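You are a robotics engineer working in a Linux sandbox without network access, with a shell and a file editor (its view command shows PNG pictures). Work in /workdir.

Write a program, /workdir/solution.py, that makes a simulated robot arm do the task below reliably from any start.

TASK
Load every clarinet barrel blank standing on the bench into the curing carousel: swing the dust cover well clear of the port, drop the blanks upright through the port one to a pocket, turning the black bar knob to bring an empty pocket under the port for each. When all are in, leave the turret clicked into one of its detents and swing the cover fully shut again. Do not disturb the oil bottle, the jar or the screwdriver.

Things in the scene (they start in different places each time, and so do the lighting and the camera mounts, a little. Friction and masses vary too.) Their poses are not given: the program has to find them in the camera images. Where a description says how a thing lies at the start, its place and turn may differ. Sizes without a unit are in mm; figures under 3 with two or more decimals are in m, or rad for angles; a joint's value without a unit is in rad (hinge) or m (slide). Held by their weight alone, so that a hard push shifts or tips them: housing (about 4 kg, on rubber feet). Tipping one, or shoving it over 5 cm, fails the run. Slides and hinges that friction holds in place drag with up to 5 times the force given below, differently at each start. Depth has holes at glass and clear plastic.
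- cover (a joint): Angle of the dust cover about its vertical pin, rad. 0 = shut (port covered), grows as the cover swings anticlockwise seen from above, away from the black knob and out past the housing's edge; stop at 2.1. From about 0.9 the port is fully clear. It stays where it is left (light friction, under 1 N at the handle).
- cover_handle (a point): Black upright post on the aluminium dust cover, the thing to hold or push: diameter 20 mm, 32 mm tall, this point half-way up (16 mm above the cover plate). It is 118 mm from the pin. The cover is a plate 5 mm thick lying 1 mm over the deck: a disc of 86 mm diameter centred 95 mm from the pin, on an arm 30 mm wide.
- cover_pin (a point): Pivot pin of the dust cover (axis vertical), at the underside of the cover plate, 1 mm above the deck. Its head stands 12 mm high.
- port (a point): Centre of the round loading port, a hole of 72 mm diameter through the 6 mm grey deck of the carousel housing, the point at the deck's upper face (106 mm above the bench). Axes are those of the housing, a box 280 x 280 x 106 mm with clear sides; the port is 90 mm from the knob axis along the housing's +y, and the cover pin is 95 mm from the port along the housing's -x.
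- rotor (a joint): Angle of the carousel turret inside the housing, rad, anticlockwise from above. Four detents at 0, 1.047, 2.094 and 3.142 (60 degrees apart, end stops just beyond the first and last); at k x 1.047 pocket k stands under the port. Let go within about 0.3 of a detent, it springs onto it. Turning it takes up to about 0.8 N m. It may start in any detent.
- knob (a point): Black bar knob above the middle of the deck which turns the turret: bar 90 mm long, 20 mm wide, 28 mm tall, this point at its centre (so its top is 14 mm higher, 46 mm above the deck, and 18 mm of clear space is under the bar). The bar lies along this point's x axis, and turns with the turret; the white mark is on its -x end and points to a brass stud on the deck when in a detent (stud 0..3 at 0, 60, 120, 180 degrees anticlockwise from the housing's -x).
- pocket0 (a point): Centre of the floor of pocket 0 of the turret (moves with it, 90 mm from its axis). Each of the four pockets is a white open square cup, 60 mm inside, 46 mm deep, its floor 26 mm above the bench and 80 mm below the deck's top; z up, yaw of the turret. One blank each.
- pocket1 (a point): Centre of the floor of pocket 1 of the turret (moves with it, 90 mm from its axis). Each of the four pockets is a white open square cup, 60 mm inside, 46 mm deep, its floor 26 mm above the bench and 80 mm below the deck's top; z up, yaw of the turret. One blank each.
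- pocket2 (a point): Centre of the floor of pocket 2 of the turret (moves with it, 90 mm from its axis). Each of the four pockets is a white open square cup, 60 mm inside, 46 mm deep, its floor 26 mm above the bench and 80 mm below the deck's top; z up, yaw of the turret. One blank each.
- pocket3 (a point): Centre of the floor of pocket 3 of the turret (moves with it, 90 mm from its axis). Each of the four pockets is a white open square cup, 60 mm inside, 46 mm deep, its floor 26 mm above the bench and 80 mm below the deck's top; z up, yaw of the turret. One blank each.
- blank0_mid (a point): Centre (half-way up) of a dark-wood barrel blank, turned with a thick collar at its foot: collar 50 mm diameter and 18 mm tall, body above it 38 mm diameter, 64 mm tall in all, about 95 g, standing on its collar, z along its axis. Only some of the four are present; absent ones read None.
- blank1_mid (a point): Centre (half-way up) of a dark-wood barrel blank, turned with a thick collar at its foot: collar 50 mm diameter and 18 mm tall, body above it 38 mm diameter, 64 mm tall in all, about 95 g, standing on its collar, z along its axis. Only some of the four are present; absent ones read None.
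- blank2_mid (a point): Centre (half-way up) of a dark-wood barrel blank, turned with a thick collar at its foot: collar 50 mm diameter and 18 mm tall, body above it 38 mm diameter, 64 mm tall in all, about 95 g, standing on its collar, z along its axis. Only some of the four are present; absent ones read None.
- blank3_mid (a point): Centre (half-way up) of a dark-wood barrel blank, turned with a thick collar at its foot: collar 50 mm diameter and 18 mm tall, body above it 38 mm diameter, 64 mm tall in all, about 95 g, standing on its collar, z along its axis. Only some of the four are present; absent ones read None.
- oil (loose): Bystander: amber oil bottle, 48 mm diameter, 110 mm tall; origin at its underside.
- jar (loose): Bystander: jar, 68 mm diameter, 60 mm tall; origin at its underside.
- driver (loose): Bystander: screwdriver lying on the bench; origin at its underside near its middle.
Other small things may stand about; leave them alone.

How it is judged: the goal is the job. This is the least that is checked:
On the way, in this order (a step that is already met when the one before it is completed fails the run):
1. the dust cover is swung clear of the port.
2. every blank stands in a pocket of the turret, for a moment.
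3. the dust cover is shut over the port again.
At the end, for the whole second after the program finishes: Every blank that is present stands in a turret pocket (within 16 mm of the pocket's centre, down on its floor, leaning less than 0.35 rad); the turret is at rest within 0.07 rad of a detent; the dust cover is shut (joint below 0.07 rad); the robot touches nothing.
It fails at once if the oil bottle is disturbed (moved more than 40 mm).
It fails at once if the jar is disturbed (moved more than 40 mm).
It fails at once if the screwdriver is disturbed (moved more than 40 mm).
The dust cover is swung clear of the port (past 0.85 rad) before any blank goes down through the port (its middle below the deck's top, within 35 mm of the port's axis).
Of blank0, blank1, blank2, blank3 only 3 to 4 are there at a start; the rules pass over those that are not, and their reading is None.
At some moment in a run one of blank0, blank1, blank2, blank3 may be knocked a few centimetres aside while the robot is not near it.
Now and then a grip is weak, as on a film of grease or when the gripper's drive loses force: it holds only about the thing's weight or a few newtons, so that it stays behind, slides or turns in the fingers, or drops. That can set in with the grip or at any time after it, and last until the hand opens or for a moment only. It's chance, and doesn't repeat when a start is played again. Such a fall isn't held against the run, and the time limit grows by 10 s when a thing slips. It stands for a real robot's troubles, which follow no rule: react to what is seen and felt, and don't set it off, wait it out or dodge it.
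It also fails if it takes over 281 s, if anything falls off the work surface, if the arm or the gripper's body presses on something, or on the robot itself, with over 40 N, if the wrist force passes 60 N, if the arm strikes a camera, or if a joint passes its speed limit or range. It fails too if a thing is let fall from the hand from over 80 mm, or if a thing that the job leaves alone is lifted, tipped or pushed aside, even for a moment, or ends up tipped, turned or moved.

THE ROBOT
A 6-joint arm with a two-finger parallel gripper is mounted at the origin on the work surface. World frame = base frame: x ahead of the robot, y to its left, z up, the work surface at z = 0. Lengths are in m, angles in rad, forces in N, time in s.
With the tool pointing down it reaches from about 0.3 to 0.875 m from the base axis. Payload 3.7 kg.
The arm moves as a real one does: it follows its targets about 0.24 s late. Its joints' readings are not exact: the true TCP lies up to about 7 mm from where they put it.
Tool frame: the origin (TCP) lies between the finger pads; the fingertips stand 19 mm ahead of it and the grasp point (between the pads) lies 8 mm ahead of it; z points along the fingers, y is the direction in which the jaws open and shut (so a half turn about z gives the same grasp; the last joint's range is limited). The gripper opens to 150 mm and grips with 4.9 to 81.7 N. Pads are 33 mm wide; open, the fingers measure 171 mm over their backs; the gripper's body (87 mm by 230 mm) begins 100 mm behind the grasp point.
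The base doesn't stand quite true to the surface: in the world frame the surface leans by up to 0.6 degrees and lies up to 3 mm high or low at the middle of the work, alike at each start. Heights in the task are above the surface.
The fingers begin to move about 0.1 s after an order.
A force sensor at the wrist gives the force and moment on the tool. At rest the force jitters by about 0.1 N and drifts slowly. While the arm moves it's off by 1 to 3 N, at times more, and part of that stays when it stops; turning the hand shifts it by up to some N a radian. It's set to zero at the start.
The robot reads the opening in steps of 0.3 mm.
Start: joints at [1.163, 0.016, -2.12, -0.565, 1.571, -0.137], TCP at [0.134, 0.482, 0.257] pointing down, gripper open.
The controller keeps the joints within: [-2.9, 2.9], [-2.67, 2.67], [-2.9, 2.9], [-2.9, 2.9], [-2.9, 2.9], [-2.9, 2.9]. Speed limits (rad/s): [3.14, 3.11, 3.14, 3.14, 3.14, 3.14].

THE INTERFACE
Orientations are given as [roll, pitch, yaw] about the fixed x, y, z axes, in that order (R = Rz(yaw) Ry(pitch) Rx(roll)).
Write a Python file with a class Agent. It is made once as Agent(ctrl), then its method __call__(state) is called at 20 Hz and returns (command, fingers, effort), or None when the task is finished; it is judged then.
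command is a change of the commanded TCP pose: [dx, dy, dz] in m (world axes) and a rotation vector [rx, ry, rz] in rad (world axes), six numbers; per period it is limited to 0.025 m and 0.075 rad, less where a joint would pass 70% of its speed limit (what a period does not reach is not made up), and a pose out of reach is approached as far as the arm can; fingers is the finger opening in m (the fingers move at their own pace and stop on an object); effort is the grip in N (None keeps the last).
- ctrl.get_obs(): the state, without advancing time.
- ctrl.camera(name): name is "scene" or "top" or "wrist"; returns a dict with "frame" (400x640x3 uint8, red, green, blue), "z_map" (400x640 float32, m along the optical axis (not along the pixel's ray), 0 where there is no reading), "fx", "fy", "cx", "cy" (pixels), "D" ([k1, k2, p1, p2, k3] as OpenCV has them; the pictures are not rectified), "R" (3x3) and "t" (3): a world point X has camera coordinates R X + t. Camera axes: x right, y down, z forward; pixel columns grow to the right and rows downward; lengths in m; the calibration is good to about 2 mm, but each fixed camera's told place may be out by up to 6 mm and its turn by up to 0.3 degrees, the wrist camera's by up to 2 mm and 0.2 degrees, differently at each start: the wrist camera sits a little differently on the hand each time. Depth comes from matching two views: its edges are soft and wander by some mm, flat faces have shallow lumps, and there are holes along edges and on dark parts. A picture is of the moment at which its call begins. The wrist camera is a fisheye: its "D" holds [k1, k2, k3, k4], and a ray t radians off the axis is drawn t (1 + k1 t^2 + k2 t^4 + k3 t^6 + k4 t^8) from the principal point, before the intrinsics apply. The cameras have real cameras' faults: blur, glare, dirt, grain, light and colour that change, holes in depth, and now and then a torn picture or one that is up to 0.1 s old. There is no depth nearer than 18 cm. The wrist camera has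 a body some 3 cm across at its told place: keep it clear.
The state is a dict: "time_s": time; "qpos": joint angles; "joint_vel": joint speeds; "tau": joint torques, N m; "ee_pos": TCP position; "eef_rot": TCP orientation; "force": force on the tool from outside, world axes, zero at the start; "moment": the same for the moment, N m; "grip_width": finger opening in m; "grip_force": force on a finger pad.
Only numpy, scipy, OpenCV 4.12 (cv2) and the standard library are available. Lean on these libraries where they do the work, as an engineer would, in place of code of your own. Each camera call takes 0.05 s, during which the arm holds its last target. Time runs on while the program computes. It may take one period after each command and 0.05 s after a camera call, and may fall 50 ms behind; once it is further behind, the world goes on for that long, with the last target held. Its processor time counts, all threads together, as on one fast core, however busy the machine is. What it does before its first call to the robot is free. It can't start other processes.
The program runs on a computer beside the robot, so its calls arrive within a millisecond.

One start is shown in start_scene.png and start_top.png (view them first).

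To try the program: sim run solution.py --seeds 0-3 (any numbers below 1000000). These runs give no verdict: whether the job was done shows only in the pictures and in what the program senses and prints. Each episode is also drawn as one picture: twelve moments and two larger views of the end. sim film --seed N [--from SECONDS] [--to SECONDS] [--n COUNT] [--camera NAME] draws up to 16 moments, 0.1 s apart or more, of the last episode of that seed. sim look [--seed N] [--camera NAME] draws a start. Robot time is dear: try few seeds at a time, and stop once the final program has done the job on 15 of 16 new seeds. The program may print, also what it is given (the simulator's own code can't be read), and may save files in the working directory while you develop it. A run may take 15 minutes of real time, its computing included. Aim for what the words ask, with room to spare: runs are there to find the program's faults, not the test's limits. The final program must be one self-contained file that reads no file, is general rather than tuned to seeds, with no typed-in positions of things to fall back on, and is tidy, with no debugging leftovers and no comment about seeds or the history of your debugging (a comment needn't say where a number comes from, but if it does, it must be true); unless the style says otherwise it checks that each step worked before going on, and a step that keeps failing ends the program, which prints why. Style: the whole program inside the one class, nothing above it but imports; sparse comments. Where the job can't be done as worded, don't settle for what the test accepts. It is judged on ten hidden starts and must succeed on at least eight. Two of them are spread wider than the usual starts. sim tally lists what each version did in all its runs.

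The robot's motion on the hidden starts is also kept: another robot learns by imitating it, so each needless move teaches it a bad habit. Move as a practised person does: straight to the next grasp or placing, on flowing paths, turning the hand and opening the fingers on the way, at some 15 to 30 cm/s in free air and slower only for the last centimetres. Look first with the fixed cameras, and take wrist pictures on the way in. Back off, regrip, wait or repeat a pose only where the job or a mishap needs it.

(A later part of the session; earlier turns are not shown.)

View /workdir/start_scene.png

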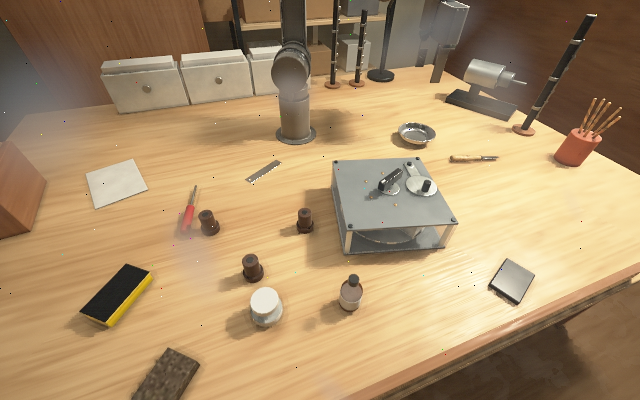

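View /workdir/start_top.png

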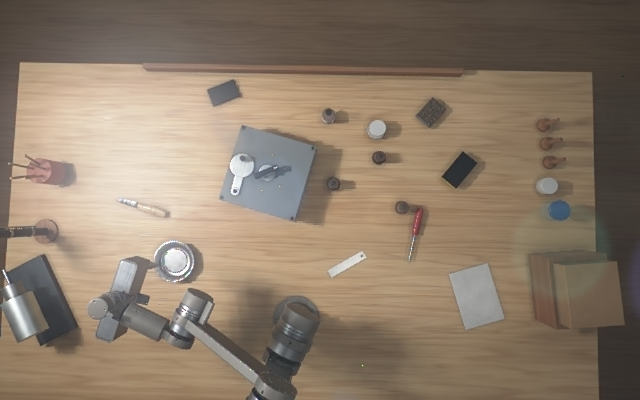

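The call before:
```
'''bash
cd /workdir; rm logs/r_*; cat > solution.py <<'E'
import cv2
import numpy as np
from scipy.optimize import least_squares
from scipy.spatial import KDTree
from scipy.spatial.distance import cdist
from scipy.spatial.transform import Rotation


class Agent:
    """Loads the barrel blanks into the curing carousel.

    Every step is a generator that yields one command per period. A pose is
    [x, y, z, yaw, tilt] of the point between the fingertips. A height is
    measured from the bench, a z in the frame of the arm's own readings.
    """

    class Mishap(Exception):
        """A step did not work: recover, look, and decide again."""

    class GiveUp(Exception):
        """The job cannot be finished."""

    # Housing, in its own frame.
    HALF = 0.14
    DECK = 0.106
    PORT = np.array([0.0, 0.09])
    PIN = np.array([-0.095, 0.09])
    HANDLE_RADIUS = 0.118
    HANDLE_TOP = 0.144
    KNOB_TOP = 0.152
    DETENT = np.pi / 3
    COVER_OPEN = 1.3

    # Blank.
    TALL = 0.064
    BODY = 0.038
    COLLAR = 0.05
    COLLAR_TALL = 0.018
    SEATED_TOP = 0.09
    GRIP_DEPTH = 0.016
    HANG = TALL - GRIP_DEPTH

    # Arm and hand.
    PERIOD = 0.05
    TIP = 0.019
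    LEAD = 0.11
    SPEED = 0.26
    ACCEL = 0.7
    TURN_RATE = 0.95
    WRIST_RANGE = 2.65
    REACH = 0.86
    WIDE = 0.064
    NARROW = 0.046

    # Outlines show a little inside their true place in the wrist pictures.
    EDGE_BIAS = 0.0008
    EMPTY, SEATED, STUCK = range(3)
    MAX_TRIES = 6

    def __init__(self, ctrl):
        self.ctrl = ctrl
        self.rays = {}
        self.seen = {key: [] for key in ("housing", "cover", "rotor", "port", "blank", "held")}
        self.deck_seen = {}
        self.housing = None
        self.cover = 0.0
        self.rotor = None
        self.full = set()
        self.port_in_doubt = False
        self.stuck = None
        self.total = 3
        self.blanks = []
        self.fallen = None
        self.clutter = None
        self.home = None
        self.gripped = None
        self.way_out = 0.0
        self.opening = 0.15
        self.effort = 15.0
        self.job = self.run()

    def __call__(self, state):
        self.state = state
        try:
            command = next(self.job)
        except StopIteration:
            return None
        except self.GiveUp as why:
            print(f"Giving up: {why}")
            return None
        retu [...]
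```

                lost = len(self.blanks) + (self.fallen is not None) < self.to_load and self.stuck is None
                if self.port_in_doubt or (thorough and (lost or self.over_deck(self.pose[:2], 0.08))):
                    yield from self.view(self.on_housing(self.PORT / 2, self.DECK))
                    self.search()
                return
            except self.Mishap as why:
                print(f"{self.state['time_s']:.1f} s, recovering: {why}")
        raise self.GiveUp("cannot get the hand clear")

    def look_round(self):
        """Replace what is believed of the housing by what fresh pictures show."""
        yield from self.wait(0.1)
        self.seen["port"] = []
        for _ in range(3):
            self.inspect(self.look("wrist"))
            yield self.step(self.pose)

    def view(self, point):
        """Take the wrist camera over a point, with the fingers out of its way."""
        goal = np.r_[point[:2] - self.turned([0.06, 0], self.pose[3]), max(point[2] + 0.09, 0.14)]
        yield from self.travel(lambda: goal, self.clear_yaw(goal, self.WIDE), 0.0, lambda: True)
        yield from self.look_round()

    def put_back(self):
        yield from self.rise(0.03)
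        yield from self.hop(self.home + [0, 0, 0.012, 0, 0])
        yield from self.set_down(0.012)

    def set_down(self, distance):
        """Lower the held blank until it stands, and let go."""
        self.rest_force = self.state["force"].copy()
        for _ in range(round(distance / 0.001)):
            if self.state["force"][2] - self.rest_force[2] > 4.0:
                self.halt()
                break
            yield self.step(self.pose - [0, 0, 0.001, 0, 0])
        yield from self.wait(0.15)
        yield from self.release(self.WIDE, self.pose[2] - self.bench_z(self.pose) + 0.03)

    def ease_in(self):
        """Square up a blank that hangs on the pocket's rim by closing the fingers on it."""
        goal = self.on_housing(self.pocket_centre(), self.DECK + 0.004)
        lean = self.stuck - goal[:2]
        yaw = np.arctan2(lean[1], lean[0]) + np.pi / 2 + (self.state["time_s"] % 1 - 0.5)
        self.opening, self.port_in_doubt = 0.09, False
        yield from self.rise(0.03)
        yield from self.travel(lambda: goal, self.nearest_yaw(yaw, goal, [0.0]), 0.07, lambda: True)
        self.opening, self.effort = self.BODY - 0.004, 10.0
        yield from self.wait(0.7)
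        self.stuck, self.port_in_doubt = None, True
        yield from self.release(0.056, self.DECK + 0.03)
        yield from self.rise(0.04)
        yield from self.view(self.on_housing(self.PORT, self.DECK))
        self.search()

    def stand_up(self):
        """Grip a fallen blank with the hand leaning one way, and set it down leaning the other."""
        yield from self.view(self.fallen)
        shape = self.find_lying(self.fallen)
        self.fallen = None
        if shape is None:
            raise self.Mishap("the fallen blank has not been made out")
        grasp, place = self.plan_righting(*shape)
        self.opening = self.WIDE
        yield from self.hop(grasp)
        yield from self.wait(0.1)
        yield from self.grip(self.BODY, 40.0, "fallen blank")
        self.home = place
        yield from self.hop(place + [0, 0, 0.01, 0, 0])
        yield from self.set_down(0.011)
        yield from self.hop(np.r_[place[:2], place[2] + 0.1, place[3], 0.0])
        self.search()

    def plan_righting(self, centre, axis):
        """The poses in which to take a fallen blank and to stand it on a free spot."""
        solid = self.obstacles()
        tree = KDTree(solid[:, :2])
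        floor = self.bench_z(centre) + self.DECK * self.over_deck(centre[:2])
        heading, swing = np.arctan2(axis[1], axis[0]), np.arccos(axis[2])
        spots = [centre[:2] + 0.03 * np.array([i, j]) for i in range(-9, 10) for j in range(-9, 10)]
        spots = [xy for xy in spots if 0.36 < np.linalg.norm(xy) < 0.74 and xy[0] > 0.25 and tree.query(xy)[0] > 0.065]
        spots = sorted(spots, key=lambda xy: np.linalg.norm(xy - centre[:2]))[:120:5]

        grasps = []
        for lean in np.array([0.45, 0.35, 0.25, 0.15]) * swing:
            for shift in (0.005, 0.014):
                tip = centre + shift * axis
                tip[2] = max(tip[2] - 0.007, floor + 0.005 + 0.0165 * np.sin(lean))
                for side in (1, -1):
                    yaw = self.pose[3] + self.wrap(heading + (side < 0) * np.pi - self.pose[3])
                    for pose in np.r_[tip, yaw, side * lean] + np.outer([0, -1, 1], [0, 0, 0, 2 * np.pi, 0]):
                        cost = self.crowding(pose, solid, tree) + 0.2 * abs(pose[3] - self.pose[3]) - 3 * lean
                        grasps.append((cost + 20 * shift, pose, side))
        cost, grasp, side = min(grasps, key=lambda option: option[0])
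        if cost > 50:
            raise self.Mishap("there is no room to grip the fallen blank")

        up = self.TALL / 2 + (grasp[:3] - centre) @ axis
        places = [np.r_[xy, self.bench_z(xy) + up, grasp[3] + turn, grasp[4] - side * swing]
                  for xy in spots for turn in np.arange(-6, 7) * 0.5]
        costs = [self.crowding(p, solid, tree) + abs(p[3] - grasp[3]) + 8 * np.linalg.norm(p[:2] - centre[:2])
                 for p in places]
        if min(costs, default=np.inf) > 50:
            raise self.Mishap("there is no room to stand the fallen blank")
        return grasp, places[np.argmin(costs)]

    def crowding(self, pose, solid, tree):
        """Zero if the leaning hand has room and reach at this pose, over 50 if it has not."""
        turn = Rotation.from_euler("xyz", [np.pi, pose[4], pose[3]])
        wrist = pose[:3] + turn.apply([0, 0, -0.33])
        if not 0.3 < np.linalg.norm(wrist[:2]) < 0.8 or abs(self.wrist_angle(wrist, pose[3])) > 2.2:
            return 100.0
        fingers = np.mgrid[-0.0165:0.0165:2j, -0.04:0.04:2j, -0.1:0:6j]
        body = np.mgrid[-0.044:0.044:5j, -0.115:0.115:11j, -0.21:-0.111:4j]
        camera = np.mgrid[0.066:0.096:2j, -0.032:0:2j, -0.222:-0.192:2j]
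        arm = np.mgrid[-0.05:0.05:3j, -0.05:0.05:3j, -0.38:-0.24:4j]
        points = pose[:3] + turn.apply(np.hstack([part.reshape(3, -1) for part in (fingers, body, camera, arm)]).T)
        gaps, nearest = tree.query(points[:, :2], k=12, distance_upper_bound=0.03)
        above = points[:, 2:] - np.r_[solid[:, 2], -1.0][nearest]
        room = min(np.maximum(gaps - 0.008, above + 0.004).min(), (points[24:, 2] - self.bench_z(points[24:])).min())
        return 100.0 if room < 0.003 else 150 * max(0.0, 0.02 - room)

    # ------------------------------------------------------------------ motion

    def step(self, pose, dt=PERIOD):
        """The command for a pose, led a little to make up for the arm's lag."""
        ahead = pose + (pose - self.pose) * self.LEAD / dt
        self.pose = pose
        turn = Rotation.from_euler("xyz", [np.pi, ahead[4], ahead[3]])
        move = ahead[:3] - turn.apply([0, 0, self.TIP]) - self.sent[0]
        spin = (turn * self.sent[1].inv()).as_rotvec()
        scale = 1 / max(1.0, np.linalg.norm(move) / 0.022, np.linalg.norm(spin) / 0.074)
        self.sent = self.sent[0] + move * scale, Rotation.from_rotvec(spin * scale) * self.sent[1]
        return np.r_[move, spin] * scale

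    def wait(self, seconds):
        for _ in range(round(seconds / self.PERIOD)):
            yield self.step(self.pose)

    def halt(self):
        """Bring the target back to where the hand is."""
        _, tilt, yaw = self.state["eef_rot"]
        tip = self.state["ee_pos"] + Rotation.from_euler("xyz", self.state["eef_rot"]).apply([0, 0, self.TIP])
        self.pose = np.r_[tip, self.pose[3] + self.wrap(yaw - self.pose[3]), tilt]

    def resync(self):
        """With the arm at rest, its target is where it is."""
        self.halt()
        self.sent = self.state["ee_pos"].copy(), Rotation.from_euler("xyz", self.state["eef_rot"])
        self.rest_force = self.state["force"].copy()

    def feel(self, limit):
        if np.linalg.norm(self.state["force"] - self.rest_force) > limit:
            self.halt()
            raise self.Mishap("the hand bumped into something")
        if self.gripped and abs(self.state["grip_width"] - self.gripped) > 0.005:
            raise self.Mishap("the grip slipped")

    def grip(self, width, effort, what):
        self.opening, self.effort = width - 0.012, effort
        yield from self.wait(0.15)
        self.rest_force = self.state["force"].copy()
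        for _ in range(16):
            before = self.state["grip_width"]
            yield from self.wait(self.PERIOD)
            if before - self.state["grip_width"] < 0.001 and before < width + 0.004:
                break
        if abs(self.state["grip_width"] - width) > 0.004:
            raise self.Mishap(f"missed the {what}")
        self.gripped = width

    def release(self, opening, top):
        """Open the fingers; the next move starts by lifting them over the height `top`."""
        before = self.state["grip_width"]
        self.gripped, self.opening = None, opening
        self.way_out = top + 0.012 + self.bench_z(self.pose) - self.pose[2]
        for _ in range(12):
            yield from self.wait(self.PERIOD)
            if self.state["grip_width"] > min(before + 0.007, opening - 0.002):
                return
        raise self.Mishap("the fingers did not open")

    def pace(self, path, slow=0.0):
        """Times for the poses of a path, from rest to rest, with a slow last stretch."""
        steps = np.diff(path * [1, 1, 1, 0.2, 0.3], axis=0)
        ds = np.linalg.norm(steps, axis=1) + 1e-9
        heading = steps / ds[:, None]
        bend = np.linalg.norm(np.diff(heading, axis=0), axis=1) / (ds[1:] + ds[:-1]) * 2
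        rate = self.TURN_RATE * np.cos(path[1:, 4])
        cap = np.minimum(self.SPEED / (np.linalg.norm(heading[:, :3], axis=1) + 1e-6),
                         0.2 * rate / (np.linalg.norm(heading[:, 3:], axis=1) + 1e-6))
        cap = np.r_[0, np.minimum(cap[1:], np.sqrt(1.2 / (bend + 1e-6))), 0]
        s = np.r_[0, np.cumsum(ds)]
        cap = np.where(s > s[-1] - slow, np.minimum(cap, 0.07), cap)
        speed = np.sqrt((cap ** 2 + 2 * self.ACCEL * np.abs(s[:, None] - s)).min(axis=1))
        return np.r_[0, np.cumsum(2 * ds / (speed[1:] + speed[:-1] + 1e-6))]

    @staticmethod
    def pose_at(path, times, clock):
        return np.array([np.interp(clock, times, column) for column in path.T])

    def follow(self, path, limit=12.0, slow=0.0):
        times = self.pace(path, slow)
        for clock in np.arange(self.PERIOD, times[-1] + self.PERIOD, self.PERIOD):
            yield self.step(self.pose_at(path, times, clock))
            self.feel(limit)

    def rise(self, distance):
        self.way_out, self.rest_force = 0.0, self.state["force"].copy()
        yield from self.follow(np.linspace(self.pose, self.pose + [0, 0, distance, 0, 0], 20), limit=35.0)

    def hop(self, goal):
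        """Move and turn high enough for the whole hand, however it leans."""
        solid = self.obstacles()
        near = cdist(np.linspace(self.pose[:2], goal[:2], 8), solid[:, :2]).min(axis=0) < 0.2
        safe = solid[near, 2].max(initial=0.04) + (0.065 if self.holding else 0.025)
        self.way_out, self.rest_force = 0.0, self.state["force"].copy()
        path = self.route(goal, max(safe - self.pose[2], 0.0), max(safe - goal[2], 0.0))[0]
        yield from self.follow(path, slow=0.03)

    def travel(self, aim, yaw, drop, ready, spot=None, leeway=np.inf):
        """Arch over to aim(), which wrist pictures refine on the way.

        The last `drop` is vertical and is begun only once ready(). Returns
        False if the goal has moved by more than `leeway` and needs a new path.
        """
        goal = aim()
        path, progress, gate = self.route(np.r_[goal, yaw, 0.0], self.way_out, drop)
        times = self.pace(path, slow=min(drop, 0.016))
        self.rest_force = self.state["force"].copy()
        shift, error = np.zeros(3), np.zeros(3)
        clock, tick, waited = 0.0, 0, 0
        while clock < times[-1] or np.linalg.norm(error) > 0.0003:
            # A picture holds the arm for a period, so the steps around it are longer.
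            looking = clock < times[gate] + 0.1 or self.pose[2] > goal[2] + shift[2] + drop / 2 + 0.001
            dt = 1.5 * self.PERIOD if looking else self.PERIOD
            tick += 1
            if looking and tick % 2 == 0:
                pic = self.look("wrist")
                if surprise := self.inspect(pic):
                    raise self.Mishap(surprise)
                if spot:
                    spot(pic)
            error = aim() - goal - shift
            if clock <= times[gate] and np.linalg.norm(aim() - goal) > leeway:
                return False
            if clock <= times[gate] < clock + dt and not (ready() and np.linalg.norm(error) < 0.004):
                clock, waited = times[gate], waited + 1
                if waited > 20:
                    raise self.Mishap("no clear view of the goal")
            else:
                clock += dt
            shift += 0.5 * error / max(1.0, np.linalg.norm(error) / 0.01)
            pose = self.pose_at(path, times, clock)
            pose[:3] += shift * np.interp(clock, times, progress)
            self.way_out = max(self.way_out - abs(pose[2] - self.pose[2]), 0.0)
            yield self.step(pose, dt)
            self.feel(10.0)
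            self.rest_force += 0.1 * (self.state["force"] - self.rest_force)
        return True

    def route(self, goal, lift, drop):
        """The shortest clear arch with upright ends: its poses, their share of the way, where it comes down."""
        u = np.linspace(0, 1, 50)
        share = u * u * (3 - 2 * u)
        arch = self.pose + share[:, None] * (goal - self.pose)

        solid = self.obstacles()
        gap = cdist(arch[:, :2], solid[:, :2])
        keep = np.minimum(0.05 if self.holding else 0.058, np.minimum(gap[0], gap[-1]) - 0.003)
        turning = np.minimum(share, 1 - share) * abs(goal[3] - self.pose[3]) > 0.2
        near = (gap < keep) | ((gap < 0.048) & turning[:, None])
        floor = np.where(near, solid[:, 2], -1.0).max(axis=1) + self.HANG * self.holding + 0.014

        # The heights are a cubic Bezier; each end has a straight run and a handle length to choose.
        run, handle = (g.reshape(-1, 1) for g in np.meshgrid(
            [0, 0.008, 0.02, 0.04, 0.06, 0.08, 0.1, 0.13], [0.012, 0.025, 0.045, 0.07, 0.1, 0.14, 0.19, 0.25]))
        rising = (self.pose[2] + lift + run) * (1 - share) + handle * 3 * u * (1 - u) ** 2
        falling = (goal[2] + drop + run) * share + handle * 3 * u * u * (1 - u)
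        z = rising[:, None] + falling
        across = np.linalg.norm(goal[:2] - self.pose[:2])
        extra = (run + 0.002 * across / handle).ravel()
        cost = np.hypot(np.diff(z), across * np.diff(share)).sum(axis=2) + extra[:, None] + extra
        cost += 100 * np.maximum(floor - z, 0).max(axis=2)
        arch[:, 2] = z[np.unravel_index(cost.argmin(), cost.shape)]

        head, tail = (np.linspace(a, b, int(np.ceil(abs(a[2] - b[2]) / 0.003 - 1e-3)), endpoint=False)
                      for a, b in ((self.pose, arch[0]), (goal, arch[-1])))
        progress = np.r_[np.zeros(len(head)), share, np.ones(len(tail))]
        return np.vstack([head, arch, tail[::-1]]), progress, len(head) + len(arch) - 1

    def obstacles(self):
        """Points on top of everything that stands on the bench."""
        deck = np.mgrid[-self.HALF:self.HALF:25j, -self.HALF:self.HALF:25j].reshape(2, -1).T
        parts = [self.on_housing(deck, self.DECK + 0.004), self.fittings(), self.clutter]
        parts += [foot + np.c_[self.ring(self.BODY / 2), np.full(16, self.TALL)] for foot in self.blanks]
        return np.vstack(parts)

    def fittings(self):
        """Points on top of the knob, the cover's handle and its pin."""
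        if self.rotor is None:
            knob = np.vstack([self.ring(0.046), self.ring(0.02)])
        else:
            knob = self.turned(np.mgrid[-0.045:0.045:10j, -0.01:0.01:2j].reshape(2, -1).T, self.rotor)
        return np.vstack([self.on_housing(knob, self.KNOB_TOP),
                          self.on_housing(self.handle(self.cover) + self.ring(0.01), self.HANDLE_TOP),
                          self.on_housing(self.PIN + self.ring(0.008), self.DECK + 0.013)])

    @staticmethod
    def wrist_angle(point, yaw):
        """About where the last joint is with the hand over this point; the arm's plane is 68 mm off its axis."""
        return np.arctan2(point[1], point[0]) - np.arcsin(0.068 / np.hypot(point[0], point[1])) - yaw

    def nearest_yaw(self, yaw, point, turns):
        """Of the equivalent yaws, the nearest that leaves the wrist room for these turns."""
        options = self.pose[3] + self.wrap(yaw - self.pose[3], np.pi) + np.pi * np.arange(-2, 3)
        over = np.abs(self.wrist_angle(point, options[:, None] + np.r_[0, turns])) > self.WRIST_RANGE
        cost = np.abs(options - self.pose[3]) + 100 * over[:, :2].any(axis=1) + 2.5 * over.any(axis=1)
        return options[cost.argmin()]

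    def clear_yaw(self, point, opening, then=None):
        """A yaw that keeps the open fingers off their neighbours and needs little turning, now and then."""
        solid = self.obstacles()
        beside = solid[solid[:, 2] > point[2] + (0.004 if self.holding else -0.012), :2] - point[:2]
        beside = beside[np.linalg.norm(beside, axis=1) < 0.09]
        options = self.pose[3] + np.arange(-32, 33) * 0.1
        cost = np.abs(options - self.pose[3]) + 100 * (np.abs(self.wrist_angle(point, options)) > self.WRIST_RANGE)
        if then is not None:
            cost += 1.2 * np.abs(self.wrap(options - then, np.pi))
        for i, yaw in enumerate(options):
            outside = np.abs(self.turned(beside, -yaw)) - [0.0165, opening / 2 + 0.012]
            room = np.linalg.norm(np.maximum(outside, 0), axis=1).min(initial=1.0)
            cost[i] += 250 * max(0.0, (0.01 if self.holding else 0.022) - room)
        return options[cost.argmin()]

    # ------------------------------------------------------------------ geometry

    @staticmethod
    def wrap(angle, period=2 * np.pi):
        return (angle + period / 2) % period - period / 2

    @staticmethod
    def turned(xy, angle):
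        c, s = np.cos(angle), np.sin(angle)
        return np.asarray(xy) @ np.array([[c, s], [-s, c]])

    @staticmethod
    def ring(radius, count=16):
        angles = np.arange(count) * 2 * np.pi / count
        return radius * np.c_[np.cos(angles), np.sin(angles)]

    def handle(self, angle):
        return self.PIN + self.HANDLE_RADIUS * np.stack([np.cos(angle), np.sin(angle)], axis=-1)

    def bench_z(self, point, housing=None):
        housing = self.housing if housing is None else housing
        return housing[3] + (point[..., :2] - housing[:2]) @ housing[4:]

    def on_housing(self, xy, height, housing=None):
        """World points from the housing's frame; a housing is [x, y, yaw, bench z, bench slopes]."""
        housing = self.housing if housing is None else housing
        xy = housing[:2] + self.turned(xy, housing[2]) - housing[4:] * (height - self.DECK)
        return np.concatenate([xy, (self.bench_z(xy, housing) + height)[..., None]], axis=-1)

    def over_deck(self, xy, margin=0.0):
        return np.abs(self.turned(xy - self.housing[:2], -self.housing[2])).max(axis=-1) < self.HALF + margin

    # ------------------------------------------------------------------ pictures

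    def look(self, name):
        """A picture with its point cloud, the bench's plane and each pixel's height."""
        tool = self.ctrl.get_obs() if name == "wrist" else None
        pic = self.ctrl.camera(name)
        pic["name"] = name
        pic["K"] = np.array([[pic["fx"], 0, pic["cx"]], [0, pic["fy"], pic["cy"]], [0, 0, 1]])
        pic["eye"] = -pic["R"].T @ pic["t"]
        if name not in self.rays:
            pixels = np.dstack(np.meshgrid(np.arange(640), np.arange(400))).astype(np.float32).reshape(-1, 1, 2)
            undistort = cv2.fisheye.undistortPoints if tool else cv2.undistortPoints
            rays = undistort(pixels, pic["K"], pic["D"]).reshape(400, 640, 2)
            self.rays[name] = np.dstack([rays, np.ones((400, 640), np.float32)])
        depth = cv2.medianBlur(pic["z_map"], 5 if name == "top" else 3)
        colour = pic["frame"].astype(np.float32)
        if tool:
            pic["tool"] = tool["ee_pos"], Rotation.from_euler("xyz", tool["eef_rot"])
            hand = self.hand_mask(pic, tool["grip_width"])
            depth[hand], colour[hand] = 0, np.nan
        depth[depth == 0] = np.nan
        pic["colour"] = colour
        pic["grey"] = cv2.cvtColor(colour, cv2.COLOR_RGB2GRAY)
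        pic["xyz"] = cv2.transform(self.rays[name] * cv2.merge([depth] * 3), np.c_[pic["R"].T, pic["eye"]])

        points = pic["xyz"][::6, ::6].reshape(-1, 3).astype(float)
        centre, radius = (pic["eye"][:2], 0.33) if tool else (np.zeros(2), self.REACH)
        points = points[np.linalg.norm(points[:, :2] - centre, axis=1) < radius]
        level = points[:, 2] - self.DECK * (points[:, 2] > self.DECK / 2)
        basis = np.c_[points[:, :2], np.ones(len(points))]
        plane = np.zeros(3)
        for tolerance in (0.025, 0.008, 0.003 if tool else 0.006):
            flat = np.abs(basis @ plane - level) < tolerance
            if flat.sum() > 30:
                plane = np.linalg.lstsq(basis[flat], level[flat], rcond=None)[0]
        pic["plane"] = plane
        pic["height"] = cv2.transform(pic["xyz"], np.array([[-plane[0], -plane[1], 1, -plane[2]]]))
        return pic

    def hand_mask(self, pic, width):
        mask = np.zeros((400, 640), np.uint8)
        mask[270:] = 1
        origin, turn = pic["tool"]
        for side in (-1, 1):
            corners = [(x, side * (width / 2 + y), z) for x in (-0.017, 0.017)
                       for y, z in ((-0.001, 0.02), (0.011, 0.02), (-0.001, -0.08), (0.016, -0.08))]
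            outline = self.project(pic, turn.apply(corners) + origin).round().astype(np.int32)
            cv2.fillConvexPoly(mask, cv2.convexHull(outline), 1)
        return mask > 0

    @staticmethod
    def project(pic, points):
        seen = points.reshape(-1, 3) @ pic["R"].T + pic["t"]
        flat = seen[:, None, :2] / np.maximum(seen[:, None, 2:], 1e-3)
        return cv2.fisheye.distortPoints(flat, pic["K"], pic["D"]).reshape(points.shape[:-1] + (2,))

    def sample(self, pic, points, layer):
        """What a wrist picture shows towards these world points; NaN where it is blind."""
        pixels = self.project(pic, points).astype(np.float32).reshape(len(points), -1, 2)
        how = cv2.INTER_NEAREST if layer == "height" else cv2.INTER_LINEAR
        values = cv2.remap(pic[layer], pixels, None, how, borderValue=[np.nan] * 3)
        return values.reshape(points.shape[:-1] + pic[layer].shape[2:])

    def edges(self, pic, points, normals, span, darker_inside=True):
        """Distance along each level normal to the strongest edge nearby; NaN where there is none."""
        normals = np.c_[normals, np.zeros(len(normals))]
        out = np.arange(-span - 0.002, span + 0.00201, 0.0005)
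        along = np.cross([0, 0, 1], normals)[:, None, None] * np.linspace(-0.0015, 0.0015, 4)[:, None]
        strips = points[:, None, None] + normals[:, None, None] * out[:, None, None] + along
        profile = self.sample(pic, strips, "colour").mean(axis=2)
        change = profile[:, 4:] - profile[:, :-4]
        strength = np.maximum(change.sum(axis=2), 0) if darker_inside else np.abs(change).sum(axis=2)
        visible = np.isfinite(strength).all(axis=1)
        strength = np.nan_to_num(strength)
        window = strength[:, 2:-2].argmax(axis=1)[:, None] + np.arange(5)
        weight = np.take_along_axis(strength, window, axis=1)
        clear = visible & (weight[:, 2] > 12) & (weight[:, 2] >= weight.max(axis=1))
        weight = weight - weight.min(axis=1, keepdims=True) + 1e-6
        return np.where(clear, (out[window + 2] * weight).sum(axis=1) / weight.sum(axis=1), np.nan)

    @staticmethod
    def fit(basis, offsets):
        """Robust linear least squares: the solution and which rows agree with it."""
        known = np.isfinite(offsets)
        offsets = np.nan_to_num(offsets)
        solution = np.zeros(basis.shape[1])
        for scale in (0.01, 0.003, 0.002, 0.001, 0.001, 0.0006, 0.0006):
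            weight = known / (1 + ((basis @ solution - offsets) / scale) ** 2)
            solution = np.linalg.lstsq(basis * weight[:, None], offsets * weight, rcond=1e-3)[0]
        return solution, known & (np.abs(basis @ solution - offsets) < 0.001)

    def record(self, key, value):
        if value is not None:
            self.seen[key].append(value)

    def agreed(self, key, tolerance):
        """The median of the latest sightings if most agree, since a picture may be torn or old."""
        latest = np.array(self.seen[key][-5 if key == "housing" else -3:])
        if len(latest) < 2:
            return None
        middle = np.median(latest, axis=0)
        errors = np.abs(latest - middle).reshape(len(latest), -1)[:, :2].max(axis=1)
        return middle if (errors < tolerance / 2).sum() > len(latest) // 2 else None

    def plan_view(self, points):
        """Occupancy of the bench in 5 mm cells, and the x or y of each cell."""
        axis = np.arange(-self.REACH - 0.06, self.REACH + 0.06, 0.005)
        grid = np.zeros((len(axis), len(axis)), np.uint8)
        index = np.round((points[:, :2] - axis[0]) / 0.005).astype(int)
        index = index[((index >= 0) & (index < len(axis))).all(axis=1)]
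        grid[index[:, 0], index[:, 1]] = 1
        return grid, axis

    # ------------------------------------------------------------------ the bench as a whole

    def first_look(self):
        for attempt in range(self.MAX_TRIES):
            pics = [self.look("scene"), self.look("top")]
            decks = {pic["name"]: deck for pic in pics if (deck := self.find_deck(pic)) is not None}
            name = "scene" if attempt < self.MAX_TRIES - 1 else next(iter(decks), None)
            if name in decks:
                self.deck_seen = decks
                plane = pics[0]["plane"]
                self.housing = np.r_[decks[name], plane @ np.r_[decks[name][:2], 1], plane[:2]]
                self.survey(pics[0])
                self.map_clutter(pics[0])
                if self.blanks:
                    return
        raise self.GiveUp("cannot find the housing and the blanks")

    def find_deck(self, pic):
        grid, axis = self.plan_view(pic["xyz"][np.abs(pic["height"] - self.DECK - 0.002) < 0.012])
        grid = cv2.morphologyEx(grid, cv2.MORPH_CLOSE, np.ones((3, 3)))
        grid = cv2.morphologyEx(grid, cv2.MORPH_OPEN, np.ones((7, 7)))
        for outline in cv2.findContours(grid, cv2.RETR_EXTERNAL, cv2.CHAIN_APPROX_NONE)[0]:
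            centre, size, angle = cv2.minAreaRect(axis[outline[:, 0, ::-1]].astype(np.float32))
            if np.abs(np.subtract(size, 2 * self.HALF)).max() > 0.035:
                continue
            # The cover and its handle stand proud of the deck on the port's side.
            yaws = self.wrap(np.radians(angle) + np.arange(4) * np.pi / 2)
            above = (pic["height"] > self.DECK - 0.015) & (pic["height"] < self.KNOB_TOP + 0.01)
            near = cdist([centre + self.turned([0.012, 0.098], yaw) for yaw in yaws], pic["xyz"][above][:, :2]) < 0.03
            proud = near @ (pic["height"][above] - self.DECK) / np.maximum(near.sum(axis=1), 1)
            return np.r_[centre, yaws[proud.argmax()]]
        return None

    def aligned(self, pic, xy):
        """A fixed camera's points, shifted so that the housing is where the wrist camera has it."""
        return xy + self.housing[:2] - self.deck_seen.get(pic["name"], self.housing)[:2]

    def map_clutter(self, pic):
        raised = (pic["height"] > 0.015) & (pic["height"] < 0.2)
        xy, height = pic["xyz"][raised][:, :2], pic["height"][raised]
        other = ~self.over_deck(xy, 0.02) & (np.linalg.norm(xy, axis=1) < self.REACH + 0.1) & (xy[:, 0] > 0.15)
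        for foot in self.blanks:
            other &= np.linalg.norm(xy - foot[:2], axis=1) > 0.036
        order = np.flatnonzero(other)[np.argsort(-height[other])]
        order = order[np.unique(np.round(xy[order] / 0.006) @ [1, 1000], return_index=True)[1]]
        clutter = np.c_[xy[order], height[order] + self.bench_z(xy[order])]
        # Glass gives no depth, and a bottle is wider than its cap.
        caps = clutter[height[order] > 0.09]
        self.clutter = np.vstack([clutter] + [caps + np.r_[xy, -0.02] for xy in self.ring(0.013, 6)])

    def survey(self, scene=None):
        """Find the blanks that stand on the bench; those the arm hides are taken to be where they were."""
        known, self.blanks = self.blanks, []
        self.add_blanks(scene or self.look("scene"), 0.0, 4 - len(self.full))
        self.total = max(self.total, len(self.blanks) + len(self.full))
        for foot in known:
            if len(self.blanks) < self.to_load and all(np.linalg.norm(foot - b) > 0.06 for b in self.blanks):
                self.blanks.append(foot)
        if not self.blanks and self.to_load:
            self.add_blanks(self.look("top"), 0.0, self.to_load)

    def add_blanks(self, pic, base, most):
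        for xy in self.find_standing(pic, base):
            xy = self.aligned(pic, xy)
            if (len(self.blanks) < most and self.over_deck(xy) == (base > 0)
                    and all(np.linalg.norm(xy - b[:2]) > 0.04 for b in self.blanks)):
                self.blanks.append(np.r_[xy, self.bench_z(xy) + base])

    def search(self):
        """After a mishap a blank may stand or lie anywhere, on the deck too."""
        pics = [self.look("wrist"), self.look("scene")]
        self.blanks, self.fallen = [], None
        for pic in pics:
            for base in (0.0, self.DECK):
                self.add_blanks(pic, base, self.to_load)
        for pic in pics:
            if len(self.blanks) < self.to_load and self.fallen is None:
                self.fallen = self.find_fallen(pic)

    def find_standing(self, pic, base):
        """Centres of dark discs a blank's width across and a blank's height above `base`."""
        rise = pic["height"] - base - self.TALL
        tolerance, least = {"wrist": (0.005, 0.45), "scene": (0.008, 0.5), "top": (0.016, 0.7)}[pic["name"]]
        rows, columns = np.nonzero(np.abs(rise + tolerance / 4) < tolerance)
        points = pic["xyz"][rows, columns, :2]
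        grid, axis = self.plan_view(points)
        radius = np.hypot(*np.mgrid[-6:7, -6:7]) * 0.005
        disc, rim = radius < 0.017, (radius > 0.0245) & (radius < 0.032)
        score = cv2.filter2D(grid, cv2.CV_32F, disc / disc.sum() - rim / rim.sum())
        taller = pic["xyz"][(rise > 0.025) & (rise < 0.06)][:, :2]
        found = []
        for _ in range(12):
            _, best, _, (j, i) = cv2.minMaxLoc(score)
            if best < least:
                break
            cv2.circle(score, (j, i), 8, 0, -1)
            centre = axis[[i, j]]
            for _ in range(2):
                top = np.linalg.norm(points - centre, axis=1) < 0.024
                centre = points[top].mean(axis=0)
            row, column, size = int(rows[top].mean()), int(columns[top].mean()), 2 * np.ptp(columns[top]) + 1
            surroundings = pic["grey"][max(row - size, 0):row + size, max(column - size, 0):column + size]
            shade = np.nanmedian(pic["grey"][rows[top], columns[top]]) / (np.nanpercentile(surroundings, 75) + 1)
            capped = (np.linalg.norm(taller - centre, axis=1) < 0.02).sum() > 3
            self.note(pic["name"], centre, best, shade, capped)
            if shade < 0.88 and not capped and 0.25 < np.linalg.norm(centre) < self.REACH + 0.02:
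                found.append(centre)
        return found

    def note(self, *args):
        pass

    def strangers(self, pic):
        """Points a lying blank's height above bench or deck that belong to nothing known."""
        raised = (pic["height"] > 0.02) & (pic["height"] < self.DECK + 0.075)
        xy, height = self.aligned(pic, pic["xyz"][raised][:, :2]), pic["height"][raised]
        rise = height - self.DECK * self.over_deck(xy, 0.012)
        new = (rise > 0.02) & (rise < 0.075) & (np.linalg.norm(xy, axis=1) < self.REACH) & (xy[:, 0] > 0.15)
        points = np.c_[xy, pic["xyz"][raised][:, 2]][new]
        known = np.vstack([self.fittings(), self.clutter])
        points = points[KDTree(known[:, :2]).query(points[:, :2])[0] > 0.008]
        for foot in self.blanks:
            points = points[np.linalg.norm(points[:, :2] - foot[:2], axis=1) > 0.029]
        return points

    def find_fallen(self, pic):
        grid, axis = self.plan_view(self.strangers(pic))
        _, best, _, (j, i) = cv2.minMaxLoc(cv2.boxFilter(grid, cv2.CV_32F, (9, 9)))
        self.note("fallen", pic["name"], axis[[i, j]], best)
        if best < 0.35:
            return None
        xy = axis[[i, j]]
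        return np.r_[xy, self.bench_z(xy) + self.DECK * self.over_deck(xy) + 0.022]

    def find_lying(self, expected):
        """Centre and axis (collar to top) of a fallen blank, from its shape in the wrist camera's depth."""
        points = np.vstack([self.strangers(self.look("wrist")) for _ in range(2)])
        centre = expected[:2]
        for _ in range(3):
            close = points[np.linalg.norm(points[:, :2] - centre, axis=1) < 0.05]
            if len(close) < 200:
                return None
            centre = close[:, :2].mean(axis=0)
        close = close[::len(close) // 200]

        def axis(p):
            return np.array([np.cos(p[3]) * np.cos(p[4]), np.sin(p[3]) * np.cos(p[4]), np.sin(p[4])])

        def distances(p):
            along = (close - p[:3]) @ axis(p)
            radial = np.linalg.norm(close - p[:3] - along[:, None] * axis(p), axis=1)
            body = np.maximum(radial - self.BODY / 2, np.abs(along) - self.TALL / 2)
            collar = np.maximum(radial - self.COLLAR / 2,
                                np.abs(along + (self.TALL - self.COLLAR_TALL) / 2) - self.COLLAR_TALL / 2)
            return np.minimum(body, collar)

        best = min((least_squares(distances, np.r_[centre, expected[2], heading, -0.13], loss="soft_l1", f_scale=0.001,
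                                  x_scale=[0.01, 0.01, 0.01, 0.3, 0.3], max_nfev=20)
                    for heading in np.arange(8) * np.pi / 4), key=lambda result: result.cost)
        self.note("lying", best.x, np.median(np.abs(best.fun)))
        return (best.x[:3], axis(best.x)) if np.median(np.abs(best.fun)) < 0.0015 else None

    # ------------------------------------------------------------------ close up

    def inspect(self, pic):
        """Refine the housing's pose and check cover, knob and port; says what is not as believed."""
        if np.linalg.norm(pic["eye"][:2] - self.housing[:2]) > 0.3:
            return None
        housing = self.find_housing(pic)
        if housing is None:
            return None
        self.record("housing", housing)
        if len(self.seen["housing"]) > 2:
            self.housing = np.median(self.seen["housing"][-5:], axis=0)
        self.record("cover", self.find_cover(pic, housing))
        self.record("rotor", self.find_rotor(pic, housing))
        self.record("port", self.find_port(pic, housing))

        surprise = None
        if (cover := self.agreed("cover", 0.04)) is not None:
            if abs(cover - self.cover) > 0.24 and self.cover > 0:
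                surprise = "the cover is not where it was put"
            self.cover = float(cover)
        if (rotor := self.agreed("rotor", 0.04)) is not None:
            if self.rotor is not None and abs(rotor - self.rotor) > 0.1:
                surprise = "the knob is not where it was put"
            self.rotor = float(rotor)
        port, pocket = self.agreed("port", 0.5), self.pocket()
        if port is not None and pocket is not None:
            self.port_in_doubt = False
            if port == self.STUCK:
                surprise = "a blank sticks out of the port" if self.stuck is None else surprise
                self.stuck = self.find_stuck(pic, housing)
            else:
                if (port == self.SEATED) != (pocket in self.full):
                    surprise = "the pocket's content is not as expected"
                self.stuck = None
                self.full = self.full | {pocket} if port == self.SEATED else self.full - {pocket}
        return surprise

    def find_housing(self, pic):
        housing = self.housing.copy()
        housing[3:] = pic["plane"] @ [housing[0], housing[1], 1], *pic["plane"][:2]

        # Depth places the square roughly.
        cell, slack = 0.004, 8
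        grid = np.dstack(np.mgrid[-35 - slack:36 + slack, -35 - slack:36 + slack]) * cell
        rise = self.sample(pic, self.on_housing(grid, self.DECK, housing), "height") - self.DECK
        evidence = (np.abs(rise) < 0.008).astype(np.float32) - (rise < -0.02)
        if (evidence > 0).sum() < 400:
            return None
        score = cv2.matchTemplate(evidence, np.ones((71, 71), np.float32), cv2.TM_CCORR)
        shifts = np.dstack(np.mgrid[-slack:slack + 1, -slack:slack + 1])
        best = (score - 3 * np.linalg.norm(shifts, axis=2)).argmax()
        housing[:2] += self.turned(shifts.reshape(-1, 2)[best] * cell, housing[2])

        # The colour edges place it finely, where no side wall shows below them.
        normals = np.repeat(self.ring(1.0, 4), 26, axis=0)
        along = np.tile(np.linspace(-0.128, 0.128, 26), 4)
        outline = (self.HALF - self.EDGE_BIAS) * normals + along[:, None] * self.turned(normals, np.pi / 2)
        for span in (0.008, 0.003):
            outward = self.turned(normals, housing[2])
            offsets = self.edges(pic, self.on_housing(outline, self.DECK, housing), outward, span, darker_inside=False)
            offsets[outward @ (pic["eye"][:2] - housing[:2]) > self.HALF + 0.02] = np.nan
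            change, good = self.fit(np.c_[outward, -along / self.HALF], offsets)
            housing[:3] += change / [1, 1, self.HALF]
        self.note("housing", housing, good.reshape(4, 26).sum(axis=1))
        return housing if good.reshape(2, 2, 26).sum(axis=(0, 2)).min() >= 7 else None

    def support(self, pic, faces, height, housing):
        """How well the depth agrees with each of these candidate faces."""
        heights = self.sample(pic, self.on_housing(faces, height, housing), "height")
        return ((np.abs(heights - height) < 0.005) * 1.0 - (heights < height - 0.015)).mean(axis=1)

    def find_cover(self, pic, housing):
        angles = np.arange(-0.12, 2.2, 0.008)
        top = np.vstack([self.ring(0.008, 12), self.ring(0.004, 6)])
        score = self.support(pic, self.handle(angles)[:, None] + top, self.HANDLE_TOP, housing)
        if score.max() < 0.4:
            return None
        best = (score > 0.7 * score.max()) & (np.abs(angles - angles[score.argmax()]) < 0.1)
        centre = self.on_housing(self.handle(angles[best].mean()), self.HANDLE_TOP, housing)

        normals = self.ring(1.0, 24)
        offsets = self.edges(pic, centre + np.c_[0.0096 * normals, np.zeros(24)], normals, 0.004)
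        offsets[normals @ (pic["eye"] - centre)[:2] > 0.025] = np.nan
        change, good = self.fit(normals, offsets)
        arm = self.turned(centre[:2] + change - housing[:2], -housing[2]) - self.PIN
        self.note("cover", angles[best].mean(), score.max(), np.arctan2(arm[1], arm[0]), np.linalg.norm(arm), good.sum())
        if good.sum() >= 8 and abs(np.linalg.norm(arm) - self.HANDLE_RADIUS) < 0.003:
            return np.arctan2(arm[1], arm[0])
        return angles[best].mean() if score.max() > 0.9 else None

    def find_rotor(self, pic, housing):
        angles = np.arange(0, np.pi, 0.04)
        bar = np.stack(np.meshgrid(np.r_[-0.04:-0.019:0.005, 0.02:0.041:0.005], [-0.007, 0, 0.007]), -1).reshape(-1, 2)
        score = self.support(pic, np.array([self.turned(bar, angle) for angle in angles]), self.KNOB_TOP, housing)
        if score.max() < 0.3:
            return None
        angle = np.angle(np.maximum(score - 0.7 * score.max(), 0) @ np.exp(2j * angles)) / 2

        along, side = np.tile(np.linspace(-0.04, 0.04, 17), 2), np.repeat([-1.0, 1.0], 17)
        outward = self.turned(np.c_[0 * side, side], housing[2] + angle)
        points = self.on_housing(self.turned(np.c_[along, 0.0095 * side], angle), self.KNOB_TOP, housing)
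        offsets = self.edges(pic, points, outward, 0.004)
        offsets[((pic["eye"] - points)[:, :2] * outward).sum(axis=1) > 0.012] = np.nan
        (aside, skew), good = self.fit(np.c_[side, side * along / 0.04], offsets)
        self.note("bar", angle, aside, skew / 0.04, good.sum())
        if good.sum() < 8 or np.ptp(along[good]) < 0.045:
            return None
        angle = self.wrap(angle + skew / 0.04, np.pi)
        if abs(angle) > 0.3:
            return angle % np.pi
        if self.rotor is not None and abs(self.wrap(self.rotor, np.pi)) < 0.8:
            return angle + np.pi * (self.rotor > np.pi / 2)

        # At the first and last detent only the white mark tells the bar's ends apart.
        patch = np.mgrid[0.034:0.04:3j, -0.0012:0.0012:3j].reshape(2, -1).T
        spots = self.turned(np.array([-patch, patch, patch * [0.4, 1]]) + [0, aside], angle)
        first, last, black = self.sample(pic, self.on_housing(spots, self.KNOB_TOP, housing), "grey").mean(axis=1)
        self.note("mark", first, last, black)
        for turns, white, other in ((0, first, last), (1, last, first)):
            if white > 1.2 * black + 15 and other < (white + black) / 2:
                return angle + turns * np.pi
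        return None

    def find_port(self, pic, housing):
        if self.holding or self.cover < 1.0:
            return None
        port = self.on_housing(self.PORT, self.DECK, housing)
        if np.linalg.norm(pic["eye"][:2] - port[:2]) > 0.8 * (pic["eye"][2] - port[2]):
            return None
        disc = self.PORT + np.vstack([self.ring(0.004, 6), self.ring(0.008, 12), self.ring(0.012, 18)])
        heights = self.sample(pic, self.on_housing(disc, self.SEATED_TOP, housing), "height")
        shares = np.array([heights < self.SEATED_TOP - 0.012, np.abs(heights - self.SEATED_TOP) < 0.006,
                           heights > self.SEATED_TOP + 0.008]).mean(axis=1)
        self.note("port", shares)
        if len(self.find_stuck(pic, housing, whole=True)) > 120:
            return self.STUCK
        return int(shares.argmax()) if shares.max() > max(0.3, 0.75 * shares.sum()) else None

    def find_stuck(self, pic, housing, whole=False):
        port = self.on_housing(self.PORT, self.DECK, housing)[:2]
        points = pic["xyz"][(pic["height"] > self.DECK + 0.004) & (pic["height"] < self.DECK + 0.06)][:, :2]
        points = points[np.linalg.norm(points - port, axis=1) < 0.033]
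        if whole:
            self.note("proud", len(points))
            return points
        return points.mean(axis=0) if len(points) else port

    def find_collar(self, pic, foot):
        """A blank's foot, from the outline of its collar on the camera's side."""
        toward = pic["eye"][:2] - foot[:2]
        angles = np.arctan2(toward[1], toward[0]) + np.linspace(-1.4, 1.4, 29)
        normals = np.c_[np.cos(angles), np.sin(angles)]
        rim = np.c_[normals * (self.COLLAR - self.EDGE_BIAS) / 2, np.zeros(29)]
        for span in (0.006, 0.003):
            change, good = self.fit(normals, self.edges(pic, foot + rim, normals, span))
            foot = foot + np.r_[change, 0]
        self.note("collar", foot, good.sum())
        return foot if good.sum() >= 13 else None

    def find_blank(self, pic, expected):
        """The foot of the blank that stands at or near the expected place."""
        if np.linalg.norm(pic["tool"][0][:2] - expected[:2]) > 0.2:
            return None
        base = self.DECK * self.over_deck(expected[:2])
        tops = [xy for xy in self.find_standing(pic, base) if np.linalg.norm(xy - expected[:2]) < 0.1
                and all(np.linalg.norm(xy - b[:2]) > 0.03 for b in self.blanks)]
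        xy = min(tops, key=lambda xy: np.linalg.norm(xy - expected[:2]), default=expected[:2])
        rough = np.r_[xy, pic["plane"] @ [xy[0], xy[1], 1] + base]
        foot = self.find_collar(pic, rough)
        self.note("blank", rough, len(tops), foot)
        return rough if foot is None and tops else foot

    def find_held(self, pic):
        """How far the held blank's foot is from the hand's axis, in the hand's yaw frame."""
        origin, turn = pic["tool"]
        nominal = origin + turn.apply([0, 0, self.TIP + self.HANG])
        foot = self.find_collar(pic, nominal)
        held = None if foot is None else self.turned((foot - nominal)[:2], -turn.as_euler("xyz")[2])
        self.note("held", held)
        return held
E
python3 - <<'E'
s=open('harness.py').read()
s=s.replace("pickle.dump(dict(log=s.log,pics=s.tap.pics,notes=s.notes,ev=s.ev),open(name,'wb'));","pickle.dump(dict(log=s.log,notes=s.notes,ev=s.ev,n=len(s.tap.pics)),open(name,'wb')); [pickle.dump(s.tap.pics[i:i+25],open(name+'.%03d'%(i//25),'wb')) for i in range(0,len(s.tap.pics),25)];")
open('harness.py','w').write(s)
E
cat > L.py <<'E'
import pickle,glob,sys,cv2,numpy as np
np.set_printoptions(precision=4,suppress=True,linewidth=220)
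def runs(): return sorted(glob.glob('logs/r_*.pkl'))
def get(f,pics=False):
    d=pickle.load(open(f,'rb'))
    if pics:
        d['pics']=sum((pickle.load(open(g,'rb')) for g in sorted(glob.glob(f+'.*'))),[])
        for _,_,p in d['pics']: p['z_map']=p['z_map'].astype(np.float32)
    return d
def fmt(x): return x if isinstance(x,str) or x is None else np.round(np.asarray(x)*1.0,4)
def notes(d,keys,t0=0,t1=999):
    for i,t,a in d['notes']:
        if a[0] in keys and t0<=t<=t1: print(i,round(t,2),*map(fmt,a))
def trace(d,t0=0,t1=999,k=1):
    for l in d['log'][::k]:
        st=l['st']
        if t0<=st['time_s']<=t1: print('%.2f'%st['time_s'],l['pose'].round(3),((st['ee_pos']-[0,0,.019]-l['pose'][:3])*1000).round(1),st['force'].round(1),round(st['moment'][2],2),'w %.1f/%.0f f %.0f'%(st['grip_width']*1000,l['op']*1000,st['grip_force']))
def sheet(d,idx,name='a',crop=None,cols=3,z=1):
    ims=[]
    for i in idx:
        n,st,p=d['pics'][i];im=p['frame'][:,:,::-1].copy()
        if crop: im=cv2.resize(im[crop[0]:crop[1],crop[2]:crop[3]],None,fx=z,fy=z,interpolation=2)
        cv2.putText(im,'%d %.1f'%(i,st['time_s']),(5,15),0,.5,(0,255,0));ims.append(im)
    while len(ims)%cols: ims.append(ims[0]*0)
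    cv2.imwrite('pics/%s.png'%name,np.vstack([np.hstack(ims[i:i+cols]) for i in range(0,len(ims),cols)]))
def plot(d,name='b'):
    L=d['log'];t=np.array([l['st']['time_s'] for l in L]);P=np.array([l['st']['ee_pos'] for l in L])
    v=np.r_[0,np.linalg.norm(np.diff(P,axis=0),axis=1)/np.diff(t)]
    S=[('speed',[v],0,.4),('z',[P[:,2]],0,.35),('q6',[[l['st']['qpos'][5] for l in L]],-3,3),('F',np.array([l['st']['force'] for l in L]).T,-25,25),('Mz',[[l['st']['moment'][2] for l in L]],-2,2),('w',[[l['st']['grip_width'] for l in L]],0,.1)]
    im=np.full((len(S)*150,1900,3),255,np.uint8)
    for s in range(0,int(t[-1])+1,2): x=int(s/t[-1]*1890);cv2.line(im,(x,0),(x,900),(225,)*3);cv2.putText(im,str(s),(x,895),0,.4,0)
    for k,(n,ys,lo,hi) in enumerate(S):
        cv2.putText(im,'%s %g..%g'%(n,lo,hi),(3,k*150+14),0,.5,0);cv2.line(im,(0,k*150),(1900,k*150),(150,)*3)
        for y,c in zip(ys,((0,0,220),(0,150,0),(220,0,0))): cv2.polylines(im,[np.c_[t/t[-1]*1890,k*150+150-(np.clip(y,lo,hi)-lo)/(hi-lo)*150].astype(np.int32)],False,c,1,16)
    cv2.imwrite('pics/%s.png'%name,im)
E
python3 - <<'E'
from off import *
for i,d in enumerate(load()):
    a=A(C(d));N=[];a.note=lambda *x:N.append(x);a.first_look();print(i,a.total,len(a.blanks),len(a.clutter),[(round(n[2],2),round(float(n[3]),2)) for n in N])
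E
./dev.sh 0
```

```text
0 3 3 2169 [(0.97, 0.42), (0.94, 0.42), (0.84, 0.4), (0.55, 1.26)]
1 4 4 2335 [(0.98, 0.44), (0.96, 0.43), (0.95, 0.44), (0.92, 0.48), (0.52, 1.16)]
2 4 4 2045 [(1.0, 0.45), (1.0, 0.53), (1.0, 0.47), (0.96, 0.65), (0.53, 1.34)]
3 3 3 1813 [(0.97, 0.51), (0.97, 0.43), (0.9, 0.46), (0.52, 1.11)]
4 4 4 2734 [(0.98, 0.46), (0.92, 0.42), (0.9, 0.45), (0.9, 0.44), (0.58, 1.21)]
5 3 3 1986 [(0.98, 0.5), (0.97, 0.44), (0.88, 0.56), (0.58, 1.29)]
6 3 3 2178 [(0.92, 0.36), (0.92, 0.39), (0.91, 0.38), (0.52, 1.26)]
7 3 3 2020 [(0.97, 0.41), (0.97, 0.4), (0.89, 0.38), (0.55, 1.24)]
8 3 3 2453 [(0.97, 0.41), (0.93, 0.44), (0.9, 0.44), (0.57, 1.18)]
9 4 4 1944 [(1.0, 0.42), (0.97, 0.45), (0.92, 0.44), (0.81, 0.39), (0.57, 1.25)]
10 4 4 2079 [(0.97, 0.49), (0.93, 0.44), (0.92, 0.42), (0.9, 0.42), (0.55, 1.28)]
11 3 3 1741 [(1.0, 0.38), (0.96, 0.38), (0.93, 0.4), (0.52, 1.19)]
seed 0: ran (103.69 s, 0.64 s of it while the program computed)
  peaks (forces smoothed over 0.04 s; joint_speed as a share of its limit): {'wrist_N': 21.55, 'joint_speed': 0.32}
  printed:
    33.5 s, load_blank: the hand bumped into something
    45.6 s, load_blank: the hand bumped into something
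    57.8 s, load_blank: the hand bumped into something
    70.0 s, load_blank: the hand bumped into something
    82.2 s, load_blank: the hand bumped into something
    94.3 s, load_blank: the hand bumped into something
    Giving up: load_blank keeps failing: the hand bumped into something
    /workdir/logs/r_222527_491_173.pkl open@0.0 load@4.8 turn@11.4 load@15.0 turn@22.7 load@26.1 load@40.6 load@52.9 load@65.0 load@77.2 load@89.3 load@101.5
seed 0 drawn, picture: /workdir/pics/film_15_0.png
1 run
```

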